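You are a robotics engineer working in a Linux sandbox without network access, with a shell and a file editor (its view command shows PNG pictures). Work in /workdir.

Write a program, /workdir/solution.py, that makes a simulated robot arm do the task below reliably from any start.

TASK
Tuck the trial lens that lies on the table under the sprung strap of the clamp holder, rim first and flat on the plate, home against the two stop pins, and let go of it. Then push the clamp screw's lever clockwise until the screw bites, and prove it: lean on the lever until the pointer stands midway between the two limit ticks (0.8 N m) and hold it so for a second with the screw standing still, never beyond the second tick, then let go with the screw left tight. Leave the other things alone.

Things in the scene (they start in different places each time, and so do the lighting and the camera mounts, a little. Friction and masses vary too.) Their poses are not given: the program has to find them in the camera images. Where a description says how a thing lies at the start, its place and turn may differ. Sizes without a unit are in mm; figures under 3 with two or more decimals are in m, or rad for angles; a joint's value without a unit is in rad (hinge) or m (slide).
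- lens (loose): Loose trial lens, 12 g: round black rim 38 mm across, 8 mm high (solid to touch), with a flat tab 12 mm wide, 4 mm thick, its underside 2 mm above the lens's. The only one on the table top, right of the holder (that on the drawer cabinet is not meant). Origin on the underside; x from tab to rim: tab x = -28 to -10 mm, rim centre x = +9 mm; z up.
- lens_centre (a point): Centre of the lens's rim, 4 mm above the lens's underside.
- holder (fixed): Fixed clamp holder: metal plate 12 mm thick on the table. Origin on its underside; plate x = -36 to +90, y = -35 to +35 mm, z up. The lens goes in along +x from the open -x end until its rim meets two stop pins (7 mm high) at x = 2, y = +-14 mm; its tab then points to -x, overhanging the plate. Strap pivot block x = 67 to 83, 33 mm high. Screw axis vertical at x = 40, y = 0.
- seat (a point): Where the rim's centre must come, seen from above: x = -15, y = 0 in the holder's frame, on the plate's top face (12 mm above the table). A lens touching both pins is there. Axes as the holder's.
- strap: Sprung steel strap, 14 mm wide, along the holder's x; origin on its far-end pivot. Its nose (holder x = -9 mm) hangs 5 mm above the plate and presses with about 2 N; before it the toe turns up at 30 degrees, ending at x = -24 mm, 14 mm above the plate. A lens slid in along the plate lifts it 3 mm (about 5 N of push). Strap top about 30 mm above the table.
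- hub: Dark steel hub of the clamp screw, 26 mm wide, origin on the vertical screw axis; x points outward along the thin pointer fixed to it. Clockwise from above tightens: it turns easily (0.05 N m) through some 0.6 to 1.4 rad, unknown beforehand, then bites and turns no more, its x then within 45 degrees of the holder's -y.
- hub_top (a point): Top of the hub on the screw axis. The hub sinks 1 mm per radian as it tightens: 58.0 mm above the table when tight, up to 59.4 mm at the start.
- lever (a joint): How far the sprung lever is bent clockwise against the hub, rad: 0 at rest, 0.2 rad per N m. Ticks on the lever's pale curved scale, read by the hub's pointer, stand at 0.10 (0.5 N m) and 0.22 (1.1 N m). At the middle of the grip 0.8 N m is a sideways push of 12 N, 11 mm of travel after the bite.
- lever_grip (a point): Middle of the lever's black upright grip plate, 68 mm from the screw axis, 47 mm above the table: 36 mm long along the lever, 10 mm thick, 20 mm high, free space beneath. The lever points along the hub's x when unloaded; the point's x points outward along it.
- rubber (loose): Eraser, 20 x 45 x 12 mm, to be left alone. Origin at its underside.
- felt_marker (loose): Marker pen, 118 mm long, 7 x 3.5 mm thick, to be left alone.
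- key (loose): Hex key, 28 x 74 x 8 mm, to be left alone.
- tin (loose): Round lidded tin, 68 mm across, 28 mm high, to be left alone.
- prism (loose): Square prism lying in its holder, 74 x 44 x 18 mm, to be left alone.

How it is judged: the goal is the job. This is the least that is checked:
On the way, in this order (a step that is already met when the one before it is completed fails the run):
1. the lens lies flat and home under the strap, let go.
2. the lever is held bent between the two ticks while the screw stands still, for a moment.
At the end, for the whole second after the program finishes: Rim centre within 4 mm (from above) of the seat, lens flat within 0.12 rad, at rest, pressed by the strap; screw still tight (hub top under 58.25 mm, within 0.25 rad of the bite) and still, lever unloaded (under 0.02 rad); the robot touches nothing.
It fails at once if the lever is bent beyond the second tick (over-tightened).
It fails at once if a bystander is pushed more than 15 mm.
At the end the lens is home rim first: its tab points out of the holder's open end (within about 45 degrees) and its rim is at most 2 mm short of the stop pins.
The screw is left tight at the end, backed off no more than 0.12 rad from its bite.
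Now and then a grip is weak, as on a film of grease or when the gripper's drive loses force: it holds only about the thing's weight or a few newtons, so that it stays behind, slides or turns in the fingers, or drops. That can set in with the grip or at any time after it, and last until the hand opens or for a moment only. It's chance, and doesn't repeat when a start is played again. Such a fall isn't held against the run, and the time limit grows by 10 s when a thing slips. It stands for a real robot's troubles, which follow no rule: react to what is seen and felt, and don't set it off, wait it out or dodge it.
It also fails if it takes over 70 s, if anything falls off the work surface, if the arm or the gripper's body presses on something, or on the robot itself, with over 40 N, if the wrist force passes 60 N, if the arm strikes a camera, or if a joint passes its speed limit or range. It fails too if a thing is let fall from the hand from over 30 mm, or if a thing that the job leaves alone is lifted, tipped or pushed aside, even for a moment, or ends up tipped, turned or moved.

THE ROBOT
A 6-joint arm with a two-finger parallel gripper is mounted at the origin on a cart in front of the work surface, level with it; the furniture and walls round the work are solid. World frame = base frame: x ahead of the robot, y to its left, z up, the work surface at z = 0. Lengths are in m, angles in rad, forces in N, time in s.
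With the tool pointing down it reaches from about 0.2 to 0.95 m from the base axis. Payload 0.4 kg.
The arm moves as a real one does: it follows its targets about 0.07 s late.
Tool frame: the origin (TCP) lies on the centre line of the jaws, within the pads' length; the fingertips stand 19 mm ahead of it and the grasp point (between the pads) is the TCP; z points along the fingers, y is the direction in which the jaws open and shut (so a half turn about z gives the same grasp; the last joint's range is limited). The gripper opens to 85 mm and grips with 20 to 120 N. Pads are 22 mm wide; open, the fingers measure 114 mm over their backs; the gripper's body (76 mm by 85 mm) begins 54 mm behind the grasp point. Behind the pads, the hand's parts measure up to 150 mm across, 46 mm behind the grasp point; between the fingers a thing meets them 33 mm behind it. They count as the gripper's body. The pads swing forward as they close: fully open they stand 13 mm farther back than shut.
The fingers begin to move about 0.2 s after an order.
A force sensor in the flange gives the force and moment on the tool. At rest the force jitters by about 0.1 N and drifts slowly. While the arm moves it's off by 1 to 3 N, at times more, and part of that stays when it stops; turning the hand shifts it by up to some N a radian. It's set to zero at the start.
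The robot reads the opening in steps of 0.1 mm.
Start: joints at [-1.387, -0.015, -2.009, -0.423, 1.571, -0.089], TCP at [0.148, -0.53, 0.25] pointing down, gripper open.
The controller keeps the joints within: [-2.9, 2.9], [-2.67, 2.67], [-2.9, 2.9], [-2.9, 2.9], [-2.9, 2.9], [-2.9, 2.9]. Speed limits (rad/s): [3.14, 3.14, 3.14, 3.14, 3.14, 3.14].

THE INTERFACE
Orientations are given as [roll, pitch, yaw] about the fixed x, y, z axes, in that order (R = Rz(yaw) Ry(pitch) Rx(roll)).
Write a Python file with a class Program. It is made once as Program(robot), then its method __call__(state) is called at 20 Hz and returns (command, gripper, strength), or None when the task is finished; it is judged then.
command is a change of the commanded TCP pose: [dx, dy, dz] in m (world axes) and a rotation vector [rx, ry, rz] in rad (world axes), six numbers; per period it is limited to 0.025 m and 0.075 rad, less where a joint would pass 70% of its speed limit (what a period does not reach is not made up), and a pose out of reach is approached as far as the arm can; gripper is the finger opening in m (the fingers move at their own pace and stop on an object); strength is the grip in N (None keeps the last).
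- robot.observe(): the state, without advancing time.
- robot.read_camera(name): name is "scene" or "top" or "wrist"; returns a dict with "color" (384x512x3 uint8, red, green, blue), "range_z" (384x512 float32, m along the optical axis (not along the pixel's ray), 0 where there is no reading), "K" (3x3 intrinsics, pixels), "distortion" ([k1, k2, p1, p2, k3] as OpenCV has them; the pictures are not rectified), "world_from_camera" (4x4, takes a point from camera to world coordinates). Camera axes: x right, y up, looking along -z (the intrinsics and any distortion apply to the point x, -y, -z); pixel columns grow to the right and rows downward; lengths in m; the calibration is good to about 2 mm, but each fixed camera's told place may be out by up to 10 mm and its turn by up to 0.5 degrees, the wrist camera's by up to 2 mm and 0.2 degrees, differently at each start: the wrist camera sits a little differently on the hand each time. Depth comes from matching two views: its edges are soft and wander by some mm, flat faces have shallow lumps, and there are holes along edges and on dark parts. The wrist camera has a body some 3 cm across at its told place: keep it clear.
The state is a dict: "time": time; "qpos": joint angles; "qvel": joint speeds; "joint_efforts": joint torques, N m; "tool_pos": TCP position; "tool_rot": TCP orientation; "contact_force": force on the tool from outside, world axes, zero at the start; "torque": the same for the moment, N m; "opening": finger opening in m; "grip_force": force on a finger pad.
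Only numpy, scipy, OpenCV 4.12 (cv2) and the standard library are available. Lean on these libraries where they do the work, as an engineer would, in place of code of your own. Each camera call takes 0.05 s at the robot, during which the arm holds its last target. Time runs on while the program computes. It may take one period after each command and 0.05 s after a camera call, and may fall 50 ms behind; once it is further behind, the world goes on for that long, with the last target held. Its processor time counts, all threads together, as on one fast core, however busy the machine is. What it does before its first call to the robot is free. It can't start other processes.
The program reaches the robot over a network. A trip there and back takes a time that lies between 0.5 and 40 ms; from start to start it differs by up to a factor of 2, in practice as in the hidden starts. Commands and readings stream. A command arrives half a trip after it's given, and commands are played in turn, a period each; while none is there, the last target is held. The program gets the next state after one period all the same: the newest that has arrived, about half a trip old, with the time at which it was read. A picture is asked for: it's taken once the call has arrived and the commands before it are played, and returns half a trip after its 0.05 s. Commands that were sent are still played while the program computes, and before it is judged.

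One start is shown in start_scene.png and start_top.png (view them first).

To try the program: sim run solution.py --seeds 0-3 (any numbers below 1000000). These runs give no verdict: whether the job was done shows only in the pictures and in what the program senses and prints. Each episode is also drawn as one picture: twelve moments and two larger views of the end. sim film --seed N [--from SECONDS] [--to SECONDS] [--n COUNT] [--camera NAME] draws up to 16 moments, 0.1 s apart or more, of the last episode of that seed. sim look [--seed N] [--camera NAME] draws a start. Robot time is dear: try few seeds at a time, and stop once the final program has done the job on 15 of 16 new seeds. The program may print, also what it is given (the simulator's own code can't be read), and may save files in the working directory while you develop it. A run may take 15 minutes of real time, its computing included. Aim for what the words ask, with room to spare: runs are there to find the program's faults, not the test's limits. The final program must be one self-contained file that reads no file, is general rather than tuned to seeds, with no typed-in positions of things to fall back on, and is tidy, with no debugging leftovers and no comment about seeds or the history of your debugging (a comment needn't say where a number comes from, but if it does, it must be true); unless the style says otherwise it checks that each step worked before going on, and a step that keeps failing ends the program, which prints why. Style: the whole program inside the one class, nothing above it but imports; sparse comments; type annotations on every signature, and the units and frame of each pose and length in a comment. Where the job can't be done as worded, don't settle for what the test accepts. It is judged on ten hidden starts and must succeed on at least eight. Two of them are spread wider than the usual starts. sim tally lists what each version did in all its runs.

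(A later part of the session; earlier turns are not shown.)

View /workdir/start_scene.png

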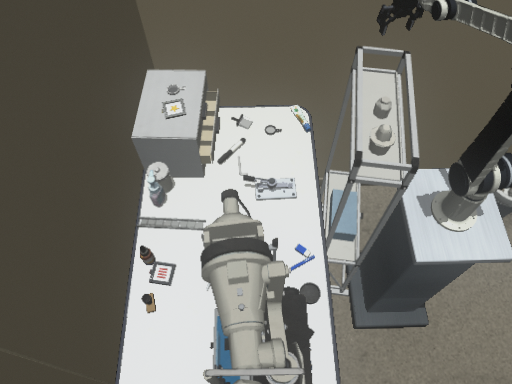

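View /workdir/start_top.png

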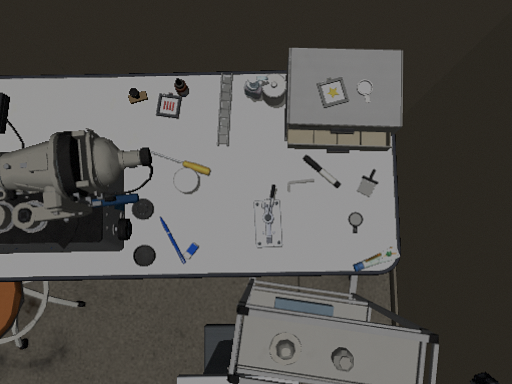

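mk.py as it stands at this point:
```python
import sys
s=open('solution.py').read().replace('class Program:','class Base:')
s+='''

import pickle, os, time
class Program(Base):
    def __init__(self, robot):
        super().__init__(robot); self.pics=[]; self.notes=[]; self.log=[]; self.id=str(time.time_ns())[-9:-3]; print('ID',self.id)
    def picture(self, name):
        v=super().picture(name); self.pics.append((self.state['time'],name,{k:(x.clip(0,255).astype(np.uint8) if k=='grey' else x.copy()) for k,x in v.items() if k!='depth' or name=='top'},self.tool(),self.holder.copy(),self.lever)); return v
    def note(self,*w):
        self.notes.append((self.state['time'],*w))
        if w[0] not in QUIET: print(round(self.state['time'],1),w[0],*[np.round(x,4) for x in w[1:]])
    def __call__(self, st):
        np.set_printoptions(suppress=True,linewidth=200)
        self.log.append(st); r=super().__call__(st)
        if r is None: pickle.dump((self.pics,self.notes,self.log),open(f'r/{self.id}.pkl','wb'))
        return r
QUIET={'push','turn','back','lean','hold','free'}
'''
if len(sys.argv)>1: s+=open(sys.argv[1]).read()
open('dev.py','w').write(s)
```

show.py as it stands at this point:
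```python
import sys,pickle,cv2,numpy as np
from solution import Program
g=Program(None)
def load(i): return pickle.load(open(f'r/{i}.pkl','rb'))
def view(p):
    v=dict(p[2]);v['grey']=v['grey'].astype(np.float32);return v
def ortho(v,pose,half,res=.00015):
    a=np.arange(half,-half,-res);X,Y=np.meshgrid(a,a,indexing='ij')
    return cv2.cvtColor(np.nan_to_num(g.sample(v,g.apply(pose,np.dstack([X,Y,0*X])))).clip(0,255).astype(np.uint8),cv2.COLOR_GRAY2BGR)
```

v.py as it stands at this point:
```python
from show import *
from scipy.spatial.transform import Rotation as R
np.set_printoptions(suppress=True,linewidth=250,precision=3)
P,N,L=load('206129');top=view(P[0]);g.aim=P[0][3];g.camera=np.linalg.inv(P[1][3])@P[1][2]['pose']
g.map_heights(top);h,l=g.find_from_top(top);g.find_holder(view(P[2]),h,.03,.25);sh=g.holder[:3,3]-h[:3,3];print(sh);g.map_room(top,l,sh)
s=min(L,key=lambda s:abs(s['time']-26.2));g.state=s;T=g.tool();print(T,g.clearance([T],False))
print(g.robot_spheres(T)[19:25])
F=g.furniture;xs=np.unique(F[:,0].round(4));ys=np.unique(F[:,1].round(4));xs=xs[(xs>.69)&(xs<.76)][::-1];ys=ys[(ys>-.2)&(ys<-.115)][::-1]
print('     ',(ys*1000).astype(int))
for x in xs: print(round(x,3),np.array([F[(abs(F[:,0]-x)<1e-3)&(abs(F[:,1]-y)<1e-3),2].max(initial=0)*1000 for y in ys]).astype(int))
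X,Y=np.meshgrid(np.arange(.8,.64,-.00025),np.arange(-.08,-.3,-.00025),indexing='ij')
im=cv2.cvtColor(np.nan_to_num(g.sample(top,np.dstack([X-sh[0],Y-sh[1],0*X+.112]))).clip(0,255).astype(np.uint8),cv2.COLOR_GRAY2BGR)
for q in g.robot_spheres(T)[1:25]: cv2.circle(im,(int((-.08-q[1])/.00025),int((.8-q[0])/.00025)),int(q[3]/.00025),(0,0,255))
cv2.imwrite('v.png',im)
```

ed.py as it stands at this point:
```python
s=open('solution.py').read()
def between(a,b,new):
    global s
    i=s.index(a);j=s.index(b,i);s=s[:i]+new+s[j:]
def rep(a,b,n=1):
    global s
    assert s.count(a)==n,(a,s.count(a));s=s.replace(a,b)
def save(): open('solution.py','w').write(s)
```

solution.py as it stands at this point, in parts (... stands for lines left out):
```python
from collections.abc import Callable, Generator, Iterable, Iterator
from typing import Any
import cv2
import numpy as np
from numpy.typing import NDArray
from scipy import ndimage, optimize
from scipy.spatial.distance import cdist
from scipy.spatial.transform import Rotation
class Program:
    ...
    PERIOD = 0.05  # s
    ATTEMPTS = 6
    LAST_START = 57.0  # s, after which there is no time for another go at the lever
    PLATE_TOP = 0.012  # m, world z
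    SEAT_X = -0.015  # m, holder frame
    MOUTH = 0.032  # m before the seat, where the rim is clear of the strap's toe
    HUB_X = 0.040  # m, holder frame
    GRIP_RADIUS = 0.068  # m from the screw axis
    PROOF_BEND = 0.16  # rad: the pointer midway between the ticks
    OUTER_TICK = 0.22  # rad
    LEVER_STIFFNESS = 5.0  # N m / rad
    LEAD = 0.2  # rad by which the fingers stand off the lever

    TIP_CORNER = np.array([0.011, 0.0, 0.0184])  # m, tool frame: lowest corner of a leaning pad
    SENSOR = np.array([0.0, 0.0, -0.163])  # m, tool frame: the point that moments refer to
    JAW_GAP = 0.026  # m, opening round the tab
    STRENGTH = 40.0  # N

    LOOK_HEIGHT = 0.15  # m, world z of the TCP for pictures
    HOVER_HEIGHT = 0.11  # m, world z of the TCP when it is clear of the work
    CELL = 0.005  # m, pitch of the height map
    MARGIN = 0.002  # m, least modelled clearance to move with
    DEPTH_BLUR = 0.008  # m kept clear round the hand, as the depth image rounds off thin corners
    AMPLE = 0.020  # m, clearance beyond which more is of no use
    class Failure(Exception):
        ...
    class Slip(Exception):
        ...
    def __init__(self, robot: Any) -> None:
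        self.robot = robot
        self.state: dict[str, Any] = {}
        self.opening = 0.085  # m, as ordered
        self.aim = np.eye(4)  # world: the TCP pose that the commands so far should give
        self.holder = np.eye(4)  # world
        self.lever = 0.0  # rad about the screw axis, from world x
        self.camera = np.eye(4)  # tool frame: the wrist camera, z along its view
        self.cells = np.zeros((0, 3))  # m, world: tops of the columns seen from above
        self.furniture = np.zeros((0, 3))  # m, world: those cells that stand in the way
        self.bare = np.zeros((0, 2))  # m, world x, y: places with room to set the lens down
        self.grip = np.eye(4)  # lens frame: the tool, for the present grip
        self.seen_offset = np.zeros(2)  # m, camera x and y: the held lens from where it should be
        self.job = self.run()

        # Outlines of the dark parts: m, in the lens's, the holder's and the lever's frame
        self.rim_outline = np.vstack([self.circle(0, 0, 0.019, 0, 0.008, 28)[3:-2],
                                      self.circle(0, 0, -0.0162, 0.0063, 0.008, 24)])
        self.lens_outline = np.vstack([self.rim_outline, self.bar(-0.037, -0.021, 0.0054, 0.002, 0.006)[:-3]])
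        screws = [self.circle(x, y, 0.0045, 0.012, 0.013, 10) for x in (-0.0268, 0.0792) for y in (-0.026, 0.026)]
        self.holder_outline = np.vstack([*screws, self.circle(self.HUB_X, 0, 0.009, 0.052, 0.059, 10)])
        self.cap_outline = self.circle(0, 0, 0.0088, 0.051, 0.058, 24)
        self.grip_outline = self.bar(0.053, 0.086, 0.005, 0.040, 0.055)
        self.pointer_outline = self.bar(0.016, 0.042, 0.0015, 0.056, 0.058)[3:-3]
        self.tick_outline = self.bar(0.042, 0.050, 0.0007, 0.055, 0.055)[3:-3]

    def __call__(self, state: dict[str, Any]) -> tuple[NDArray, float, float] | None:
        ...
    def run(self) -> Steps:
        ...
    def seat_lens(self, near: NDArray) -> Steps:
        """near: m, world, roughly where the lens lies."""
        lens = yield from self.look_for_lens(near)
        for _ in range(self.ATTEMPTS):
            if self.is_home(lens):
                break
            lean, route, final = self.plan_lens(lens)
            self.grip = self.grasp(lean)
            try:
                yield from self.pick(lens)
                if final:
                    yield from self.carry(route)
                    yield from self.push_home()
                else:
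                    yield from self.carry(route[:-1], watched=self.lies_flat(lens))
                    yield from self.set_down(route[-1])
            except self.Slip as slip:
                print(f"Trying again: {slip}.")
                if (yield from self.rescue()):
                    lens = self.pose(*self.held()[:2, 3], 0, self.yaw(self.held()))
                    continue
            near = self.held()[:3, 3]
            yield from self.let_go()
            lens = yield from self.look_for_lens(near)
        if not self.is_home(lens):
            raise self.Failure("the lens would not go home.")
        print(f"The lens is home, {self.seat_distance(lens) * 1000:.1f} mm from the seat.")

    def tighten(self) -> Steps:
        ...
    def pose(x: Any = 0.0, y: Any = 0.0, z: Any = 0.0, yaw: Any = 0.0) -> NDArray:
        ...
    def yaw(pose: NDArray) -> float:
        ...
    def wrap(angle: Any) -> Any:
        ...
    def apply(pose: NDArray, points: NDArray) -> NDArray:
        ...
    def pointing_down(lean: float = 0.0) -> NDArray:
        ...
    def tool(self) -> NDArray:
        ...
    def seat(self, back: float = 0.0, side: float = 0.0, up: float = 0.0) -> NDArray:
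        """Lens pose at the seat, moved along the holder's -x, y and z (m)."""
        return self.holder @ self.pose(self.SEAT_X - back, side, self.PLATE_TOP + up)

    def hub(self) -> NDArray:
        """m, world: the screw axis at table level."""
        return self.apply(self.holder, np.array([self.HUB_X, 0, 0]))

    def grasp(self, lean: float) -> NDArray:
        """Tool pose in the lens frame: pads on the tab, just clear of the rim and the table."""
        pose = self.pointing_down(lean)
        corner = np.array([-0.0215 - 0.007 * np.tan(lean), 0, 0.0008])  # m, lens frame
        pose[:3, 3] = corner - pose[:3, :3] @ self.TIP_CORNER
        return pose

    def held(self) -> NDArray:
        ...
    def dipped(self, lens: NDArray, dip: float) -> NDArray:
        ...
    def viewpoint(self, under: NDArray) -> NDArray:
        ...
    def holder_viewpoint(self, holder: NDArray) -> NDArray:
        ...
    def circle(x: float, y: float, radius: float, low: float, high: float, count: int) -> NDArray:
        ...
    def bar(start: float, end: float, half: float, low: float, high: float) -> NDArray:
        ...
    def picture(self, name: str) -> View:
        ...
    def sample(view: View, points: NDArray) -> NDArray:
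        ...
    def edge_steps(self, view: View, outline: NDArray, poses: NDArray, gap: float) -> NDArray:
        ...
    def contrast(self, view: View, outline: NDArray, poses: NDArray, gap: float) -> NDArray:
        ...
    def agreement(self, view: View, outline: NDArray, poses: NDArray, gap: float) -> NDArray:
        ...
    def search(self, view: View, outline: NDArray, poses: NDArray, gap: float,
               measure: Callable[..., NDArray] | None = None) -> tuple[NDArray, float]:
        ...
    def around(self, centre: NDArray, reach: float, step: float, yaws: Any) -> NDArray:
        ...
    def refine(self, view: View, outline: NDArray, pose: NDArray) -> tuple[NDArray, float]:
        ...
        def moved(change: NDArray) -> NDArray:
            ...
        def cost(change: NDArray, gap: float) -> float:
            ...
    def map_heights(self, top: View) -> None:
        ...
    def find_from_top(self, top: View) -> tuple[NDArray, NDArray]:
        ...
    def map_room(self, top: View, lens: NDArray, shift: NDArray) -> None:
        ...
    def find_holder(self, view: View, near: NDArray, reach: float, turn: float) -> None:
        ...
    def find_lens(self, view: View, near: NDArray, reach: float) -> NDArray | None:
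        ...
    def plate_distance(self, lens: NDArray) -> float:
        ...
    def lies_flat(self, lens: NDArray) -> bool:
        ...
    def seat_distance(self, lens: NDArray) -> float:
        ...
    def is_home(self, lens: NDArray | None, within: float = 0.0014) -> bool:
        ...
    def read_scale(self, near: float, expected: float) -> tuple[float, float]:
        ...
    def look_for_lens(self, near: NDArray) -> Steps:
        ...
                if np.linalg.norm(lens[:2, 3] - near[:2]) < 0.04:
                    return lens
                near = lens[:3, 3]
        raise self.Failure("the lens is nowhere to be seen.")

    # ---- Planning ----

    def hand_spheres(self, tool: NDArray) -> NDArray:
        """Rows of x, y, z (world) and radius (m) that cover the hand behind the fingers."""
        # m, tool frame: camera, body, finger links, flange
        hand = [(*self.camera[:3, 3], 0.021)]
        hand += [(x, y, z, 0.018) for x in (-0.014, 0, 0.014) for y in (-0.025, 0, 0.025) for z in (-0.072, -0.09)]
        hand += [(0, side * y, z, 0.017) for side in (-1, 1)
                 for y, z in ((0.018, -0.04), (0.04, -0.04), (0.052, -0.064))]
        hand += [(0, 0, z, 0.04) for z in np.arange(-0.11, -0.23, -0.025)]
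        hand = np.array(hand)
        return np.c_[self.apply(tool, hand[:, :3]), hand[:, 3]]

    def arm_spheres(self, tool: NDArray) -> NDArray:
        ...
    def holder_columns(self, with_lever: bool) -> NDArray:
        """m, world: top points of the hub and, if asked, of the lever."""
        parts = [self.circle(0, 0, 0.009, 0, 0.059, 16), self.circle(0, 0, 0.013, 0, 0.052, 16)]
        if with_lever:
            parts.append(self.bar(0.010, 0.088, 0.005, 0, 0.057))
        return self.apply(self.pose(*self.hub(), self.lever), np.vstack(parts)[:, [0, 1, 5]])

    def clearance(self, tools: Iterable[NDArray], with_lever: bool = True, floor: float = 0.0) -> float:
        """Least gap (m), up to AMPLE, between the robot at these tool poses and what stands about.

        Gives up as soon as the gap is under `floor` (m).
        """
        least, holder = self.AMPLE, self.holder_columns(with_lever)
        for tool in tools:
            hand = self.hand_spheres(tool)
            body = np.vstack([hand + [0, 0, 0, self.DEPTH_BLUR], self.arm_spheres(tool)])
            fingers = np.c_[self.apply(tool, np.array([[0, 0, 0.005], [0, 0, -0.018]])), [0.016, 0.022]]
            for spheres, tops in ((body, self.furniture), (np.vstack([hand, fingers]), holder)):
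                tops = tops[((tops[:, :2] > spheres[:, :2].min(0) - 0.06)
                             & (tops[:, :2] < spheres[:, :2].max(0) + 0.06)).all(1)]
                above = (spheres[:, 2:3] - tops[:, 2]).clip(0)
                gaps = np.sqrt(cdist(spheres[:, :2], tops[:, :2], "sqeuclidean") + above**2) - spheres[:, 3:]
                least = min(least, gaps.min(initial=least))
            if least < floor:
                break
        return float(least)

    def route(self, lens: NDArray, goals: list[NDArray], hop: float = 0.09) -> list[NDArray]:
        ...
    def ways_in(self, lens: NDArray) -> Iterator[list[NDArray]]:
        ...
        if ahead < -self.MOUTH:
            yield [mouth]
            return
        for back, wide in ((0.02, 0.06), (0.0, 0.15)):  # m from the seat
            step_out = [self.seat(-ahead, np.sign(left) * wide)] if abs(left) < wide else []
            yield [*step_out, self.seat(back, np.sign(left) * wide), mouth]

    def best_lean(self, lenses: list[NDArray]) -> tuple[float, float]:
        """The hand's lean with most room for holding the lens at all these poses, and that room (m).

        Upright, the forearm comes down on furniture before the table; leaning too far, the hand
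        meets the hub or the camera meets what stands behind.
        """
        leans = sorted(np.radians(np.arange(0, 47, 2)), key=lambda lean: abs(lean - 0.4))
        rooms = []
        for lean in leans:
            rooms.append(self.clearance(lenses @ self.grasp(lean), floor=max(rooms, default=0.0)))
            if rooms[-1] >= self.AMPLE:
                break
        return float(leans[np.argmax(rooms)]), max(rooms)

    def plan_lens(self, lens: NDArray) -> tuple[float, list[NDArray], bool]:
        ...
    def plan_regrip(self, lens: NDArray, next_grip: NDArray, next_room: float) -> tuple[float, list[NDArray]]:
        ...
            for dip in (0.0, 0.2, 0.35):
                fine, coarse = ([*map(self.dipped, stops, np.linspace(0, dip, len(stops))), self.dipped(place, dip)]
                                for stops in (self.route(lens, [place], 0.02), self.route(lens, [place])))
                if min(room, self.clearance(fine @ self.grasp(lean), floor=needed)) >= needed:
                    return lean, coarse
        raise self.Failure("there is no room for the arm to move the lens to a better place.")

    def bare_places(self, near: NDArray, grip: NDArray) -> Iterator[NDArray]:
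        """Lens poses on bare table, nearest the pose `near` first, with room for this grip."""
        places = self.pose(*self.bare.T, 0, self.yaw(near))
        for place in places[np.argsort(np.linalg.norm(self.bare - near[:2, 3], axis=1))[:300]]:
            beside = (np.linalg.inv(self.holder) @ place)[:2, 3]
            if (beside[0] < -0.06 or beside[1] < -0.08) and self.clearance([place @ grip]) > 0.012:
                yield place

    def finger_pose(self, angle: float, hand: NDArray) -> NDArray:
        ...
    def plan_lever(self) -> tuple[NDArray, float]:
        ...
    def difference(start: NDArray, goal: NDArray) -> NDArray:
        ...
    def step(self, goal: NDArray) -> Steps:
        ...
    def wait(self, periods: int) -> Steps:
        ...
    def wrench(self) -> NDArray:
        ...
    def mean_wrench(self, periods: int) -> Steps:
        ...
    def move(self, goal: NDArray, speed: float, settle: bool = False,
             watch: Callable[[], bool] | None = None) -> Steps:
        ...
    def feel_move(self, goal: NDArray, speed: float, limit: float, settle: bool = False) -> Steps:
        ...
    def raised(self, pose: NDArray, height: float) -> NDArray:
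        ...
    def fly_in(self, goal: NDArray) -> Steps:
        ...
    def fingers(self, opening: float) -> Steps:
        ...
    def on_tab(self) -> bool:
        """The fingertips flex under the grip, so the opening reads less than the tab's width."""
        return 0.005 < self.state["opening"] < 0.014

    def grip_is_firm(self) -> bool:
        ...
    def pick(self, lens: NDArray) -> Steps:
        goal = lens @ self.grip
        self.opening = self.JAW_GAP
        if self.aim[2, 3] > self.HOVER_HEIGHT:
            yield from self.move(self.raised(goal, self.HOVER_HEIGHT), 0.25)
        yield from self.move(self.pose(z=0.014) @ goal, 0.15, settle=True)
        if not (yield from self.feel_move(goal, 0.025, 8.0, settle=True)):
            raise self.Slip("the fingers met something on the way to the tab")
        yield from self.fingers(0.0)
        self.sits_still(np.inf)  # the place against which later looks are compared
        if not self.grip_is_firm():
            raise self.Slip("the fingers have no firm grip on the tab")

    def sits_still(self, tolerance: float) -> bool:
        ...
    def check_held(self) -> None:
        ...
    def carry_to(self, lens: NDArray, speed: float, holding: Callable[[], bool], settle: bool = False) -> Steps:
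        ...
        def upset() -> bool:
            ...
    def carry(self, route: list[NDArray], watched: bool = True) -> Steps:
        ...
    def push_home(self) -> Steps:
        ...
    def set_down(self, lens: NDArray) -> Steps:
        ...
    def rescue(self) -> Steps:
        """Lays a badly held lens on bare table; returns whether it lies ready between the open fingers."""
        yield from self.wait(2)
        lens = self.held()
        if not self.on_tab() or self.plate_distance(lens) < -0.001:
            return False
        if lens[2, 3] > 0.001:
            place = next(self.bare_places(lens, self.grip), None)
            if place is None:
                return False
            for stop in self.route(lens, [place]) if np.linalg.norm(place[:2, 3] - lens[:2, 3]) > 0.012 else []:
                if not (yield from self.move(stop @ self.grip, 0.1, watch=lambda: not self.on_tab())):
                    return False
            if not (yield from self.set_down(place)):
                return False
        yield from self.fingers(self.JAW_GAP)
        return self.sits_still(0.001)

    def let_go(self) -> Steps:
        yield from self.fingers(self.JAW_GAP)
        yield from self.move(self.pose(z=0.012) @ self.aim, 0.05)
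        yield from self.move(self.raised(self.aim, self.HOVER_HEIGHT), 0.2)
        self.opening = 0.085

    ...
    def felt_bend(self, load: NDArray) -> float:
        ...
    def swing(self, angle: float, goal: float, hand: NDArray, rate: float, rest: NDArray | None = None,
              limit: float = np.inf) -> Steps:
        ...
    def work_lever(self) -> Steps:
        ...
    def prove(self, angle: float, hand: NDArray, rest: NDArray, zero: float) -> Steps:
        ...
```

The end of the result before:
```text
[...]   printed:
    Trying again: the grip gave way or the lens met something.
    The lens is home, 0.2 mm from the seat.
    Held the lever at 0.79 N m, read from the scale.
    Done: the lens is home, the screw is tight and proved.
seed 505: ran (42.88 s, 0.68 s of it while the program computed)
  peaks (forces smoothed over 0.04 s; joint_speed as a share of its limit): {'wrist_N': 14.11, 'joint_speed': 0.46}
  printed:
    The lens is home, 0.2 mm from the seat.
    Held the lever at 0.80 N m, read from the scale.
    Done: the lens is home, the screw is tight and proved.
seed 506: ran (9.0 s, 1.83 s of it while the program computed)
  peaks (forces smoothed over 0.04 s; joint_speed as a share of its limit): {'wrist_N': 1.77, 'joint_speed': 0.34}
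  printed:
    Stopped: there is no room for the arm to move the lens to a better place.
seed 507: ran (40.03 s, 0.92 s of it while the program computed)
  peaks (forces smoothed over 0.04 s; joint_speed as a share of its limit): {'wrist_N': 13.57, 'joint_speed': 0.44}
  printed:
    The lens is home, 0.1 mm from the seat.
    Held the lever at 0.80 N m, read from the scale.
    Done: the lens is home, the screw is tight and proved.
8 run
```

```bash
cd /workdir; (cat hook.py; cat <<'E'
    def plan_lens(self,l):
        pickle.dump((self.holder,self.lever,self.furniture,self.bare,self.camera,l),open('d/plan506.pkl','wb'))
        raise self.Failure('probe')
E
) > x_inj.py; python3 mk.py x_inj.py; sim run dev.py --seeds 506
cat > v.py <<'E'
from show import *
np.set_printoptions(suppress=True,linewidth=200,precision=1)
g.holder,g.lever,g.furniture,g.bare,g.camera,l=pickle.load(open('d/plan506.pkl','rb'))
print(l[:3,3]*1000,g.yaw(l))
R=[l,*g.route(l,next(g.ways_in(l))),g.seat(0.032, up=0.005), g.seat(0.025), g.seat(-0.002)]
for a in range(-12,47,4): print(a,np.array([g.clearance([x@g.grasp(np.radians(a))])*1000 for x in R]))
im=np.full((700,700,3),255,np.uint8)
def dot(p,c,r=1): cv2.circle(im,(int((.2-p[1])/.001),int((.9-p[0])/.001)),r,c,-1)
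for q in g.furniture: dot(q,(int(255-min(255,q[2]*1000)),0,int(min(255,q[2]*1000))),2)
for q in g.bare: dot(q,(0,160,0),2)
for q in g.holder_columns(True): dot(q,(0,0,0))
for q in g.apply(l,g.lens_outline[:,[0,1,4]]): dot(q,(0,0,0))
for q in g.apply(g.holder,g.holder_outline[:,[0,1,4]]): dot(q,(0,0,0))
cv2.imwrite('v.png',im)
E
python3 v.py
```

View /workdir/v.png

```text
seed 506: ran (7.49 s, 0.33 s of it while the program computed)
  peaks (forces smoothed over 0.04 s; joint_speed as a share of its limit): {'wrist_N': 1.77, 'joint_speed': 0.34}
  printed:
    ID 953396
    4.7 holder [ 0.4698 -0.0926] 0.1433 0 -0.7846
    Stopped: probe
seed 506 drawn, picture: /workdir/pics/film_95_506.png
1 run
[ 601.2 -157.     0. ] 0.19484707707058133
-12 [-30.6 -30.8 -32.4 -32.5 -37.9 -37.9 -33.5 -31.2]
-8 [-29.8 -24.5 -28.6 -32.  -30.5 -30.5 -30.  -30.7]
-4 [-18.7 -11.9 -32.4 -32.1 -27.2 -27.6 -30.7 -30.3]
0 [-10.9  -9.7 -31.4 -31.8 -30.6 -30.6 -30.5 -32.4]
4 [-11.7  -9.9 -31.4 -31.2 -29.8 -29.8 -28.4 -31.5]
8 [-13.7  -9.9 -25.3 -31.7 -29.2 -29.2 -30.8 -29.5]
12 [-12.7  -9.5 -11.4 -32.3 -32.5 -32.5 -31.  -30.4]
16 [ -9.9  -8.8   4.7 -22.  -27.6 -27.6 -31.4 -25.9]
20 [ -7.8  -7.8  14.2 -24.3 -32.6 -32.6 -31.  -28.9]
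24 [ -6.6  -6.6  12.  -17.8 -18.9 -19.5 -21.8 -18.5]
28 [ -5.5  -5.5   9.1  -8.6 -13.7 -14.7 -18.9  -2.7]
32 [-4.4 -4.4  6.3  5.1 -6.  -6.8 -7.7 13.8]
36 [-3.8 -3.8  3.5 20.   5.5  4.8  7.3 11.4]
40 [-3.7 -3.7  1.  11.  13.9 13.  13.2  5.9]
44 [-3.7 -3.7 -2.   1.5  8.3  7.7 10.2  0.3]
```

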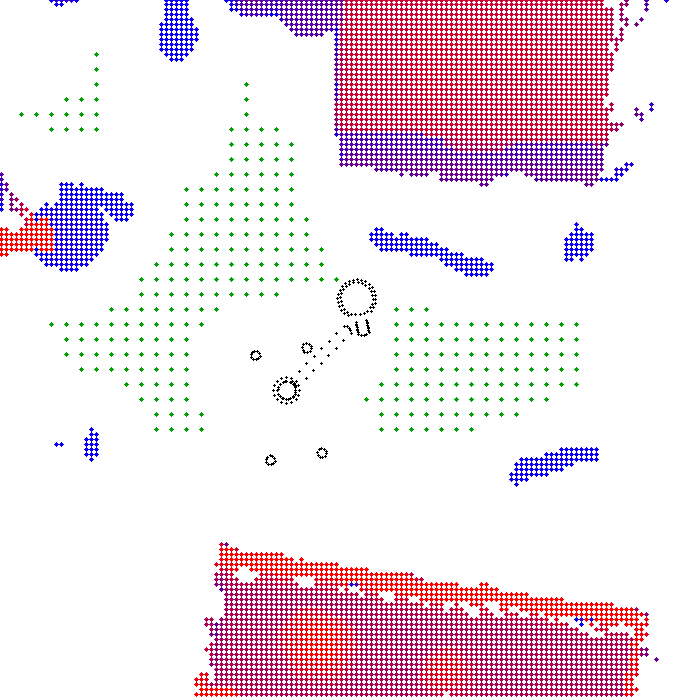

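```bash
cd /workdir; cp solution.py old.py; python3 - <<'E'
from ed import *
import ed
rep('''    JAW_GAP = 0.026  # m, opening round the tab
''','''    TAB, RIM = 0.012, 0.038  # m, widths of the two parts that the lens is gripped by
    PLAY = 0.014  # m by which the fingers open wider than that
''')
rep('''        self.seen_offset = np.zeros(2)''','''        self.width = self.TAB  # m, of the part that is gripped
        self.seen_offset = np.zeros(2)''')
rep('''            lean, route, final = self.plan_lens(lens)
            self.grip = self.grasp(lean)
''','''            self.grip, self.width, route, final = self.plan_lens(lens)
''')
between('    def grasp(','    def held(','''    def grips(self, width: float) -> list[NDArray]:
        """Tool poses in the lens frame, best first, that take the tab or the rim just above the table."""
        grips = []
        for lean in sorted(np.radians(np.arange(0, 47, 2)), key=lambda lean: abs(lean - 0.4)):
            hand = self.pointing_down(lean)
            hand[:3, 3] = -hand[:3, :3] @ self.TIP_CORNER
            if width == self.TAB:
                grips.append(self.pose(-0.0215 - 0.007 * np.tan(lean), 0, 0.0008) @ hand)
            else:
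                # Opened to the rim, the pads stand 1 mm further back.
                corner = self.pose(0.002 / max(np.tan(lean), 0.18))
                grips += [self.pose(yaw=yaw) @ corner @ hand for yaw in (0.0, -0.5, 0.5)]
        return grips

''')
rep('''    def hand_spheres(self, tool: NDArray) -> NDArray:
        """Rows of x, y, z (world) and radius (m) that cover the hand behind the fingers."""''','''    def hand_spheres(self, tool: NDArray, spread: float = 0.0) -> NDArray:
        """Rows of x, y, z (world) and radius (m) that cover the hand, each finger out by `spread` (m)."""''')
rep('''        hand += [(0, side * y, z, 0.017) for side in (-1, 1)
                 for y, z in ((0.018, -0.04), (0.04, -0.04), (0.052, -0.064))]''','''        hand += [(0, side * y, z, 0.017) for side in (-1, 1)
                 for y, z in ((0.018 + spread, -0.04), (0.04 + spread, -0.04), (0.052 + spread / 3, -0.064))]''')
rep('''with_lever: bool = True, floor: float = 0.0) -> float:''','''width: float = TAB, with_lever: bool = True,
                  floor: float = 0.0) -> float:''')
rep('''        Gives up as soon as the gap is under `floor` (m).
''','''        The fingers stand round a part of this `width` (m). Gives up once the gap is under `floor` (m).
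''')
rep('''        for tool in tools:
            hand = self.hand_spheres(tool)
''','''        spread = (width - self.TAB) / 2
        pads = np.array([(0, side * (0.011 + spread), z) for side in (-1, 1) for z in (0.006, -0.015)])  # m, tool frame
        for tool in tools:
            hand = self.hand_spheres(tool, spread)
''')
rep('np.c_[self.apply(tool, np.array([[0, 0, 0.005], [0, 0, -0.018]])), [0.016, 0.022]]','np.c_[self.apply(tool, pads), np.full(len(pads), 0.015)]')
between('    def best_lean','    def bare_places','''    def best_grip(self, lenses: list[NDArray], width: float = TAB) -> tuple[NDArray, float]:
        """The grip with most room for holding the lens at all these poses, and that room (m).

        Upright, the forearm comes down on furniture before the table; leaning too far, the hand
        meets the hub or the camera meets what stands behind.
        """
        grips, rooms = self.grips(width), []
        for grip in grips:
            rooms.append(self.clearance(lenses @ grip, width, floor=max(rooms, default=0.0)))
            if rooms[-1] >= self.AMPLE:
                break
        return grips[np.argmax(rooms)], max(rooms)

    def plan_lens(self, lens: NDArray) -> tuple[NDArray, float, list[NDArray], bool]:
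        """The grip, its width (m), the lens poses to pass through, and whether they lead into the holder."""
        entry = [self.seat(-0.002), self.seat(0.025), self.seat(self.MOUTH, up=0.005)]
        if lens[2, 3] > 0:
            local = np.linalg.inv(self.seat()) @ lens
            in_line = abs(local[1, 3]) < 0.0025 and abs(self.yaw(local)) < 0.3
            route = [] if in_line else [self.seat(self.MOUTH, local[1, 3], 0.001) @ self.pose(yaw=self.yaw(local))]
            grip, room = self.best_grip([*entry, lens, *route])
            if room < self.MARGIN:
                raise self.Failure("there is no room for the arm to take the lens on the plate.")
            return grip, self.TAB, route, True

        entry_grip, entry_room = self.best_grip([*entry, self.seat(self.MOUTH, -0.03, 0.006)])
        if entry_room < self.MARGIN:
            raise self.Failure("there is no room for the arm to bring the lens to the holder.")
        needed = np.clip(entry_room - 0.004, self.MARGIN, 0.006)
        for goals in self.ways_in(lens) if self.lies_flat(lens) else []:
            grip, room = self.best_grip([*entry, lens, *self.route(lens, goals, 0.02)])
            if room >= needed:
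                return grip, self.TAB, self.route(lens, goals), True
        return *self.plan_regrip(lens, entry_grip, min(needed + 0.002, entry_room)), False

    def plan_regrip(self, lens: NDArray, next_grip: NDArray, next_room: float) -> tuple[NDArray, float, list[NDArray]]:
        """A grip, its width (m) and the lens poses to a place from which `next_grip` can reach the holder.

        next_room is the clearance (m) wanted on that second leg. On the first the hand may lean further
        as it goes; the lens is then set down on its rim's front edge.
        """
        for width in (self.TAB, self.RIM):
            grip, room = self.best_grip([lens], width)
            if room < 2 * self.MARGIN:
                continue
            needed = min(room - self.MARGIN, 0.008)
            for place in self.bare_places(self.pose(*lens[:3, 3], self.yaw(self.holder)), next_grip):
                if all(self.clearance(self.route(place, goals, 0.02) @ next_grip, floor=next_room) < next_room
                       for goals in self.ways_in(place)):
                    continue
                for dip in (0.0, 0.2, 0.35):
                    fine, coarse = ([*map(self.dipped, stops, np.linspace(0, dip, len(stops))), self.dipped(place, dip)]
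                                    for stops in (self.route(lens, [place], 0.02), self.route(lens, [place])))
                    if self.clearance(fine @ grip, width, floor=needed) >= needed:
                        return grip, width, coarse
        raise self.Failure("there is no room for the arm to move the lens to a better place.")

''')
rep('def bare_places(self, near: NDArray, grip: NDArray) -> Iterator','def bare_places(self, near: NDArray, grip: NDArray, width: float = TAB) -> Iterator')
rep('self.clearance([place @ grip]) > 0.012','self.clearance([place @ grip], width) > 0.012')
rep('self.bare_places(lens, self.grip)','self.bare_places(lens, self.grip, self.width)')
rep('''so the opening reads less than the tab's width."""
        return 0.005 < self.state["opening"] < 0.014''','''so the opening reads less than the part's width."""
        return -0.007 < self.state["opening"] - self.width < 0.002''')
ed.s=ed.s.replace('on_tab','on_lens')
rep('''        self.opening = self.JAW_GAP
        if self.aim[2, 3] > self.HOVER_HEIGHT:
''','''        if np.linalg.norm(goal[:3, 3] - self.aim[:3, 3]) > 0.015:
            yield from self.move(self.raised(self.aim, max(self.aim[2, 3], self.HOVER_HEIGHT)), 0.15)
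            self.opening = self.width + self.PLAY
''')
rep('self.fingers(self.JAW_GAP)','self.fingers(self.width + self.PLAY)',2)
rep('on the way to the tab','on the way to the lens')
rep('no firm grip on the tab','no firm grip on the lens')
save()
E
awk 'length>120' solution.py; grep -n "grasp\|JAW\|best_lean" solution.py
sed -i 's/e=r\[1\]\[-1\]/e=r[2][-1];msg+=["rim"]*(r[1]>.02)/; s/not r\[2\]/not r[3]/g' stress.py; OMP_NUM_THREADS=1 python3 stress.py | grep -v split
sed -i "s/self.note('plan'.*;return r/self.note('plan',l[:3,3],self.yaw(l),np.degrees(np.arccos(-r[0][2,2])),self.yaw(r[0]),r[1],r[2][-1][:3,3] if r[2] else 0,int(r[3]));return r/" hook.py; python3 mk.py hook.py; sim run dev.py --seeds 506
```

```text
[-0.006 -0.002  0.   ]
[0.544 0.058 0.216 0.399] [ 0.641 -0.186] -0.27 ['there is no room for the arm to turn the lever.']
[ 0.493 -0.031 -0.22  -0.773] [ 0.592 -0.145] 0.19 ['rim']
28 1.1309679439999982
seed 506: ran (45.4 s, 0.96 s of it while the program computed)
  peaks (forces smoothed over 0.04 s; joint_speed as a share of its limit): {'wrist_N': 15.32, 'joint_speed': 0.45}
  printed:
    ID 184014
    4.7 holder [ 0.4698 -0.0926] 0.1433 0 -0.7846
    6.1 plan [ 0.6011 -0.157   0.    ] 0.196 8.0 -0.5 0.038 [ 0.5758 -0.2263  0.    ] 0
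    10.5 held [-0.     -0.0003] 0.035 39.8271 [ 0.1358 -0.0825  0.006 ]
    11.4 held [-0.     -0.0003] 0.035 39.8518 [ 0.1008 -0.1474  0.006 ]
    14.7 plan [ 0.5765 -0.2251  0.    ] 0.1492 38.0 -0.0 0.012 [ 0.4233 -0.0993  0.018 ] 1
    19.0 held [0.0003 0.0003] 0.0084 38.9598 [ 0.1017 -0.1463  0.006 ]
    19.9 held [0.0003 0.0003] 0.0084 38.9676 [ 0.0408 -0.1032  0.006 ]
    20.9 held [0.0003 0.0006] 0.0084 38.9721 [-0.02  -0.06   0.006]
    21.7 held [0.0003 0.0003] 0.0084 38.9988 [-0.032  0.     0.006]
    22.6 held [0.0003 0.0003] 0.0084 38.989 [-0.025   0.0003  0.0004]
    28.9 holder [ 0.4698 -0.0927] 0.1458 0 -0.7836
    The lens is home, 0.2 mm from the seat.
    31.6 scale -0.6836 0.0 -0.7376 -0.002
    36.0 scale -1.4593 0.0 -1.4193 0.014
    37.4 scale -1.4178 0.1146 -1.4258 0.0856
    38.4 scale -1.4249 0.1471 -1.4349 0.1351
    39.1 scale -1.4369 0.1661 -1.4349 0.1641
    39.5 scale -1.4435 0.1695 -1.4335 0.1735
    39.9 scale -1.4454 0.1721 -1.4354 0.1711
    40.3 scale -1.4418 0.1738 -1.4358 0.1708
    40.7 scale -1.4468 0.167 -1.4348 0.172
    Held the lever at 0.79 N m, read from the scale.
    44.0 holder [ 0.4698 -0.0927] 0.1414 0 -1.4426
    Done: the lens is home, the screw is tight and proved.
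seed 506 drawn, picture: /workdir/pics/film_96_506.png
1 run
```

```bash
cd /workdir; md5sum solution.py; sim run solution.py --seeds 600-607 | grep -v drawn
```

```text
48680cd674ec88d02d49616288d3f35e  solution.py
seed 600: ran (40.66 s, 0.47 s of it while the program computed)
  peaks (forces smoothed over 0.04 s; joint_speed as a share of its limit): {'wrist_N': 15.53, 'joint_speed': 0.48}
  printed:
    The lens is home, 0.3 mm from the seat.
    Held the lever at 0.81 N m, read from the scale.
    Done: the lens is home, the screw is tight and proved.
seed 601: ran (37.47 s, 0.42 s of it while the program computed)
  peaks (forces smoothed over 0.04 s; joint_speed as a share of its limit): {'wrist_N': 16.34, 'joint_speed': 0.42}
  printed:
    The lens is home, 0.3 mm from the seat.
    Held the lever at 0.81 N m, read from the scale.
    Done: the lens is home, the screw is tight and proved.
seed 602: ran (38.96 s, 0.58 s of it while the program computed)
  peaks (forces smoothed over 0.04 s; joint_speed as a share of its limit): {'wrist_N': 13.99, 'joint_speed': 0.43}
  printed:
    The lens is home, 0.0 mm from the seat.
    Held the lever at 0.78 N m, read from the scale.
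    Done: the lens is home, the screw is tight and proved.
seed 603: ran (49.47 s, 0.53 s of it while the program computed)
  peaks (forces smoothed over 0.04 s; joint_speed as a share of its limit): {'wrist_N': 15.19, 'joint_speed': 0.48}
  printed:
    Trying again: the grip gave way or the lens met something.
    Trying again: the grip gave way or the lens met something.
    Trying again: the grip gave way or the lens met something.
    The lens is home, 0.1 mm from the seat.
    Held the lever at 0.79 N m, read from the scale.
    Done: the lens is home, the screw is tight and proved.
seed 604: ran (37.57 s, 0.51 s of it while the program computed)
  peaks (forces smoothed over 0.04 s; joint_speed as a share of its limit): {'wrist_N': 15.97, 'joint_speed': 0.44}
  printed:
    The lens is home, 0.7 mm from the seat.
    Held the lever at 0.79 N m, read from the scale.
    Done: the lens is home, the screw is tight and proved.
seed 605: ran (38.63 s, 0.51 s of it while the program computed)
  peaks (forces smoothed over 0.04 s; joint_speed as a share of its limit): {'wrist_N': 15.73, 'joint_speed': 0.45}
  printed:
    The lens is home, 0.2 mm from the seat.
    Held the lever at 0.77 N m, read from the scale.
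    Done: the lens is home, the screw is tight and proved.
seed 606: ran (45.96 s, 0.82 s of it while the program computed)
  peaks (forces smoothed over 0.04 s; joint_speed as a share of its limit): {'wrist_N': 15.94, 'joint_speed': 0.46}
  printed:
    Trying again: the grip gave way or the lens met something.
    The lens is home, 0.1 mm from the seat.
    Held the lever at 0.79 N m, read from the scale.
    Done: the lens is home, the screw is tight and proved.
seed 607: ran (41.58 s, 0.47 s of it while the program computed)
  peaks (forces smoothed over 0.04 s; joint_speed as a share of its limit): {'wrist_N': 16.39, 'joint_speed': 0.46}
  printed:
    The lens is home, 0.1 mm from the seat.
    Held the lever at 0.80 N m, read from the scale.
    Done: the lens is home, the screw is tight and proved.
8 run
```

```bash
cd /workdir; sim run solution.py --seeds 608-615 | grep -v drawn; sim tally | tail -3; python3 - <<'E'
import glob,cv2,numpy as np
I=[]
for s in range(600,616):
    im=cv2.imread(glob.glob(f'pics/film_*_{s}.png')[0]);I.append(im[675+20:675+360,130:490])
cv2.imwrite('v.png',np.vstack([np.hstack(I[i:i+4]) for i in range(0,16,4)]))
E
sim film --seed 603 --from 10 --to 26 --n 16 --camera wrist; cp pics/$(ls -t pics | head -1) w.png
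```

View /workdir/v.png

View /workdir/w.png

```text
seed 608: ran (42.77 s, 0.71 s of it while the program computed)
  peaks (forces smoothed over 0.04 s; joint_speed as a share of its limit): {'wrist_N': 13.37, 'joint_speed': 0.45}
  printed:
    The lens is home, 0.2 mm from the seat.
    Held the lever at 0.76 N m, read from the scale.
    Done: the lens is home, the screw is tight and proved.
seed 609: ran (37.54 s, 0.41 s of it while the program computed)
  peaks (forces smoothed over 0.04 s; joint_speed as a share of its limit): {'wrist_N': 15.57, 'joint_speed': 0.44}
  printed:
    The lens is home, 0.6 mm from the seat.
    Held the lever at 0.78 N m, read from the scale.
    Done: the lens is home, the screw is tight and proved.
seed 610: ran (40.31 s, 0.5 s of it while the program computed)
  peaks (forces smoothed over 0.04 s; joint_speed as a share of its limit): {'wrist_N': 18.3, 'joint_speed': 0.48}
  printed:
    The lens is home, 0.2 mm from the seat.
    Held the lever at 0.76 N m, read from the scale.
    Done: the lens is home, the screw is tight and proved.
seed 611: ran (45.52 s, 0.78 s of it while the program computed)
  peaks (forces smoothed over 0.04 s; joint_speed as a share of its limit): {'wrist_N': 14.05, 'joint_speed': 0.42}
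  printed:
    The lens is home, 0.3 mm from the seat.
    Held the lever at 0.78 N m, read from the scale.
    Done: the lens is home, the screw is tight and proved.
seed 612: ran (39.76 s, 0.53 s of it while the program computed)
  peaks (forces smoothed over 0.04 s; joint_speed as a share of its limit): {'wrist_N': 15.49, 'joint_speed': 0.46}
  printed:
    The lens is home, 0.1 mm from the seat.
    Held the lever at 0.77 N m, read from the scale.
    Done: the lens is home, the screw is tight and proved.
seed 613: ran (36.42 s, 0.47 s of it while the program computed)
  peaks (forces smoothed over 0.04 s; joint_speed as a share of its limit): {'wrist_N': 15.43, 'joint_speed': 0.46}
  printed:
    The lens is home, 0.8 mm from the seat.
    Held the lever at 0.78 N m, read from the scale.
    Done: the lens is home, the screw is tight and proved.
seed 614: ran (40.95 s, 0.43 s of it while the program computed)
  peaks (forces smoothed over 0.04 s; joint_speed as a share of its limit): {'wrist_N': 15.3, 'joint_speed': 0.42}
  printed:
    The lens is home, 0.4 mm from the seat.
    Held the lever at 0.79 N m, read from the scale.
    Done: the lens is home, the screw is tight and proved.
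seed 615: ran (39.18 s, 0.5 s of it while the program computed)
  peaks (forces smoothed over 0.04 s; joint_speed as a share of its limit): {'wrist_N': 16.16, 'joint_speed': 0.46}
  printed:
    The lens is home, 0.2 mm from the seat.
    Held the lever at 0.77 N m, read from the scale.
    Done: the lens is home, the screw is tight and proved.
8 run
version 35, dev.py: 1 runs, on seeds 506; peak wrist force 2 N, highest fall 0 mm, largest shift of a thing to be left alone 0 mm
version 36, dev.py: 1 runs, on seeds 506; peak wrist force 15 N, highest fall 0 mm, largest shift of a thing to be left alone 0 mm
version 37, solution.py as it stands: 16 runs, on seeds 600-615; peak wrist force 18 N, highest fall 0 mm, largest shift of a thing to be left alone 0 mm
picture: /workdir/pics/part_7_603.png
```

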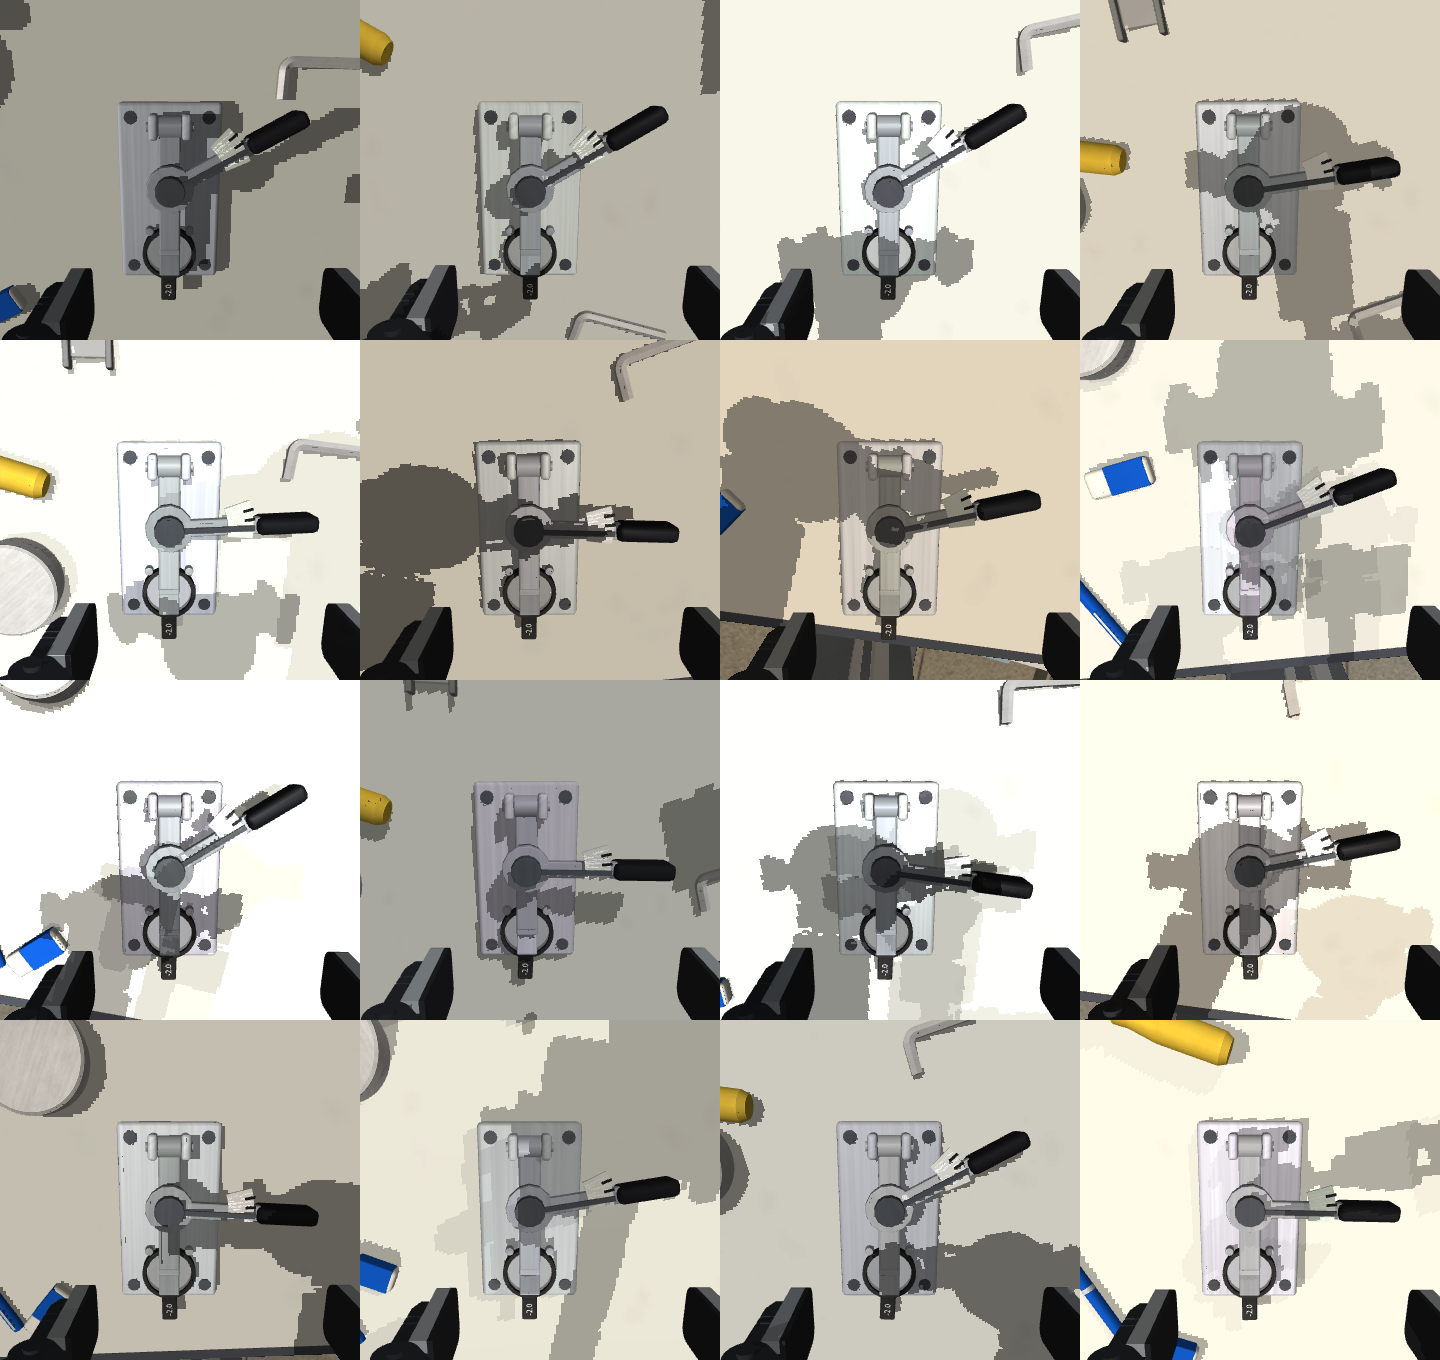

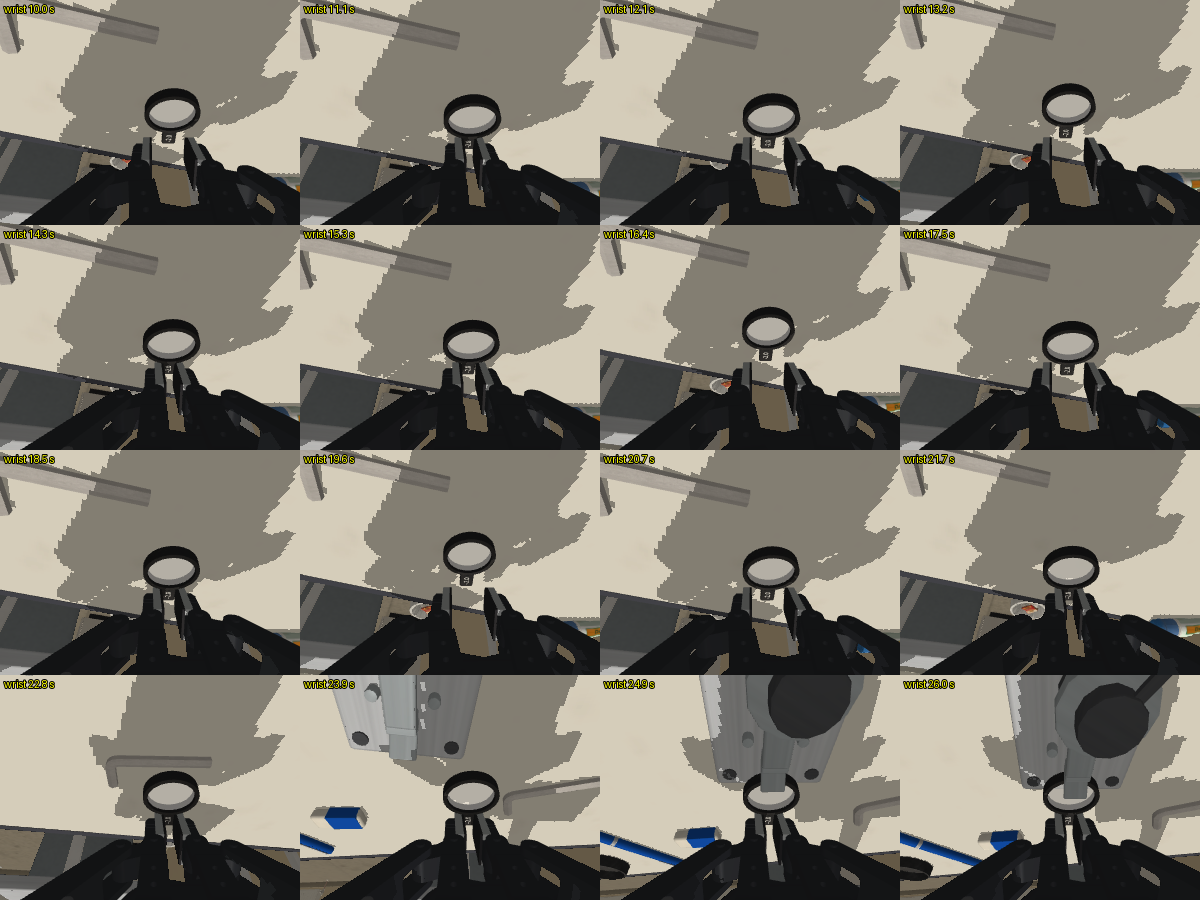

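```bash
cd /workdir && md5sum solution.py && python3 -c "import ast;t=ast.parse(open('solution.py').read());print([type(n).__name__ for n in t.body])" && sim tally | tail -25
```

```text
48680cd674ec88d02d49616288d3f35e  solution.py
['ImportFrom', 'ImportFrom', 'Import', 'Import', 'ImportFrom', 'ImportFrom', 'ImportFrom', 'ImportFrom', 'ClassDef']
versions 1-25: 61 runs
version 26, dev.py: 1 runs, on seeds 206; peak wrist force 16 N, highest fall 0 mm, largest shift of a thing to be left alone 0 mm
version 27, solution.py: 2 runs, on seeds 204,206; peak wrist force 19 N, highest fall 0 mm, largest shift of a thing to be left alone 0 mm
version 28, solution.py: 8 runs, on seeds 300-307; peak wrist force 19 N, highest fall 0 mm, largest shift of a thing to be left alone 0 mm
version 29, dev.py: 1 runs, on seeds 301; peak wrist force 2 N, highest fall 0 mm, largest shift of a thing to be left alone 0 mm
version 30, dev.py: 2 runs, on seeds 301,400; peak wrist force 16 N, highest fall 0 mm, largest shift of a thing to be left alone 0 mm
version 31, solution.py: 8 runs, on seeds 400-407; peak wrist force 16 N, highest fall 0 mm, largest shift of a thing to be left alone 0 mm
version 32, dev.py: 1 runs, on seeds 400; peak wrist force 15 N, highest fall 0 mm, largest shift of a thing to be left alone 0 mm
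version 33, solution.py: 2 runs, on seeds 17,20; peak wrist force 17 N, highest fall 2 mm, largest shift of a thing to be left alone 0 mm
version 34, solution.py: 8 runs, on seeds 500-507; peak wrist force 15 N, highest fall 0 mm, largest shift of a thing to be left alone 0 mm
version 35, dev.py: 1 runs, on seeds 506; peak wrist force 2 N, highest fall 0 mm, largest shift of a thing to be left alone 0 mm
version 36, dev.py: 1 runs, on seeds 506; peak wrist force 15 N, highest fall 0 mm, largest shift of a thing to be left alone 0 mm
version 37, solution.py as it stands: 16 runs, on seeds 600-615; peak wrist force 18 N, highest fall 0 mm, largest shift of a thing to be left alone 0 mm
```

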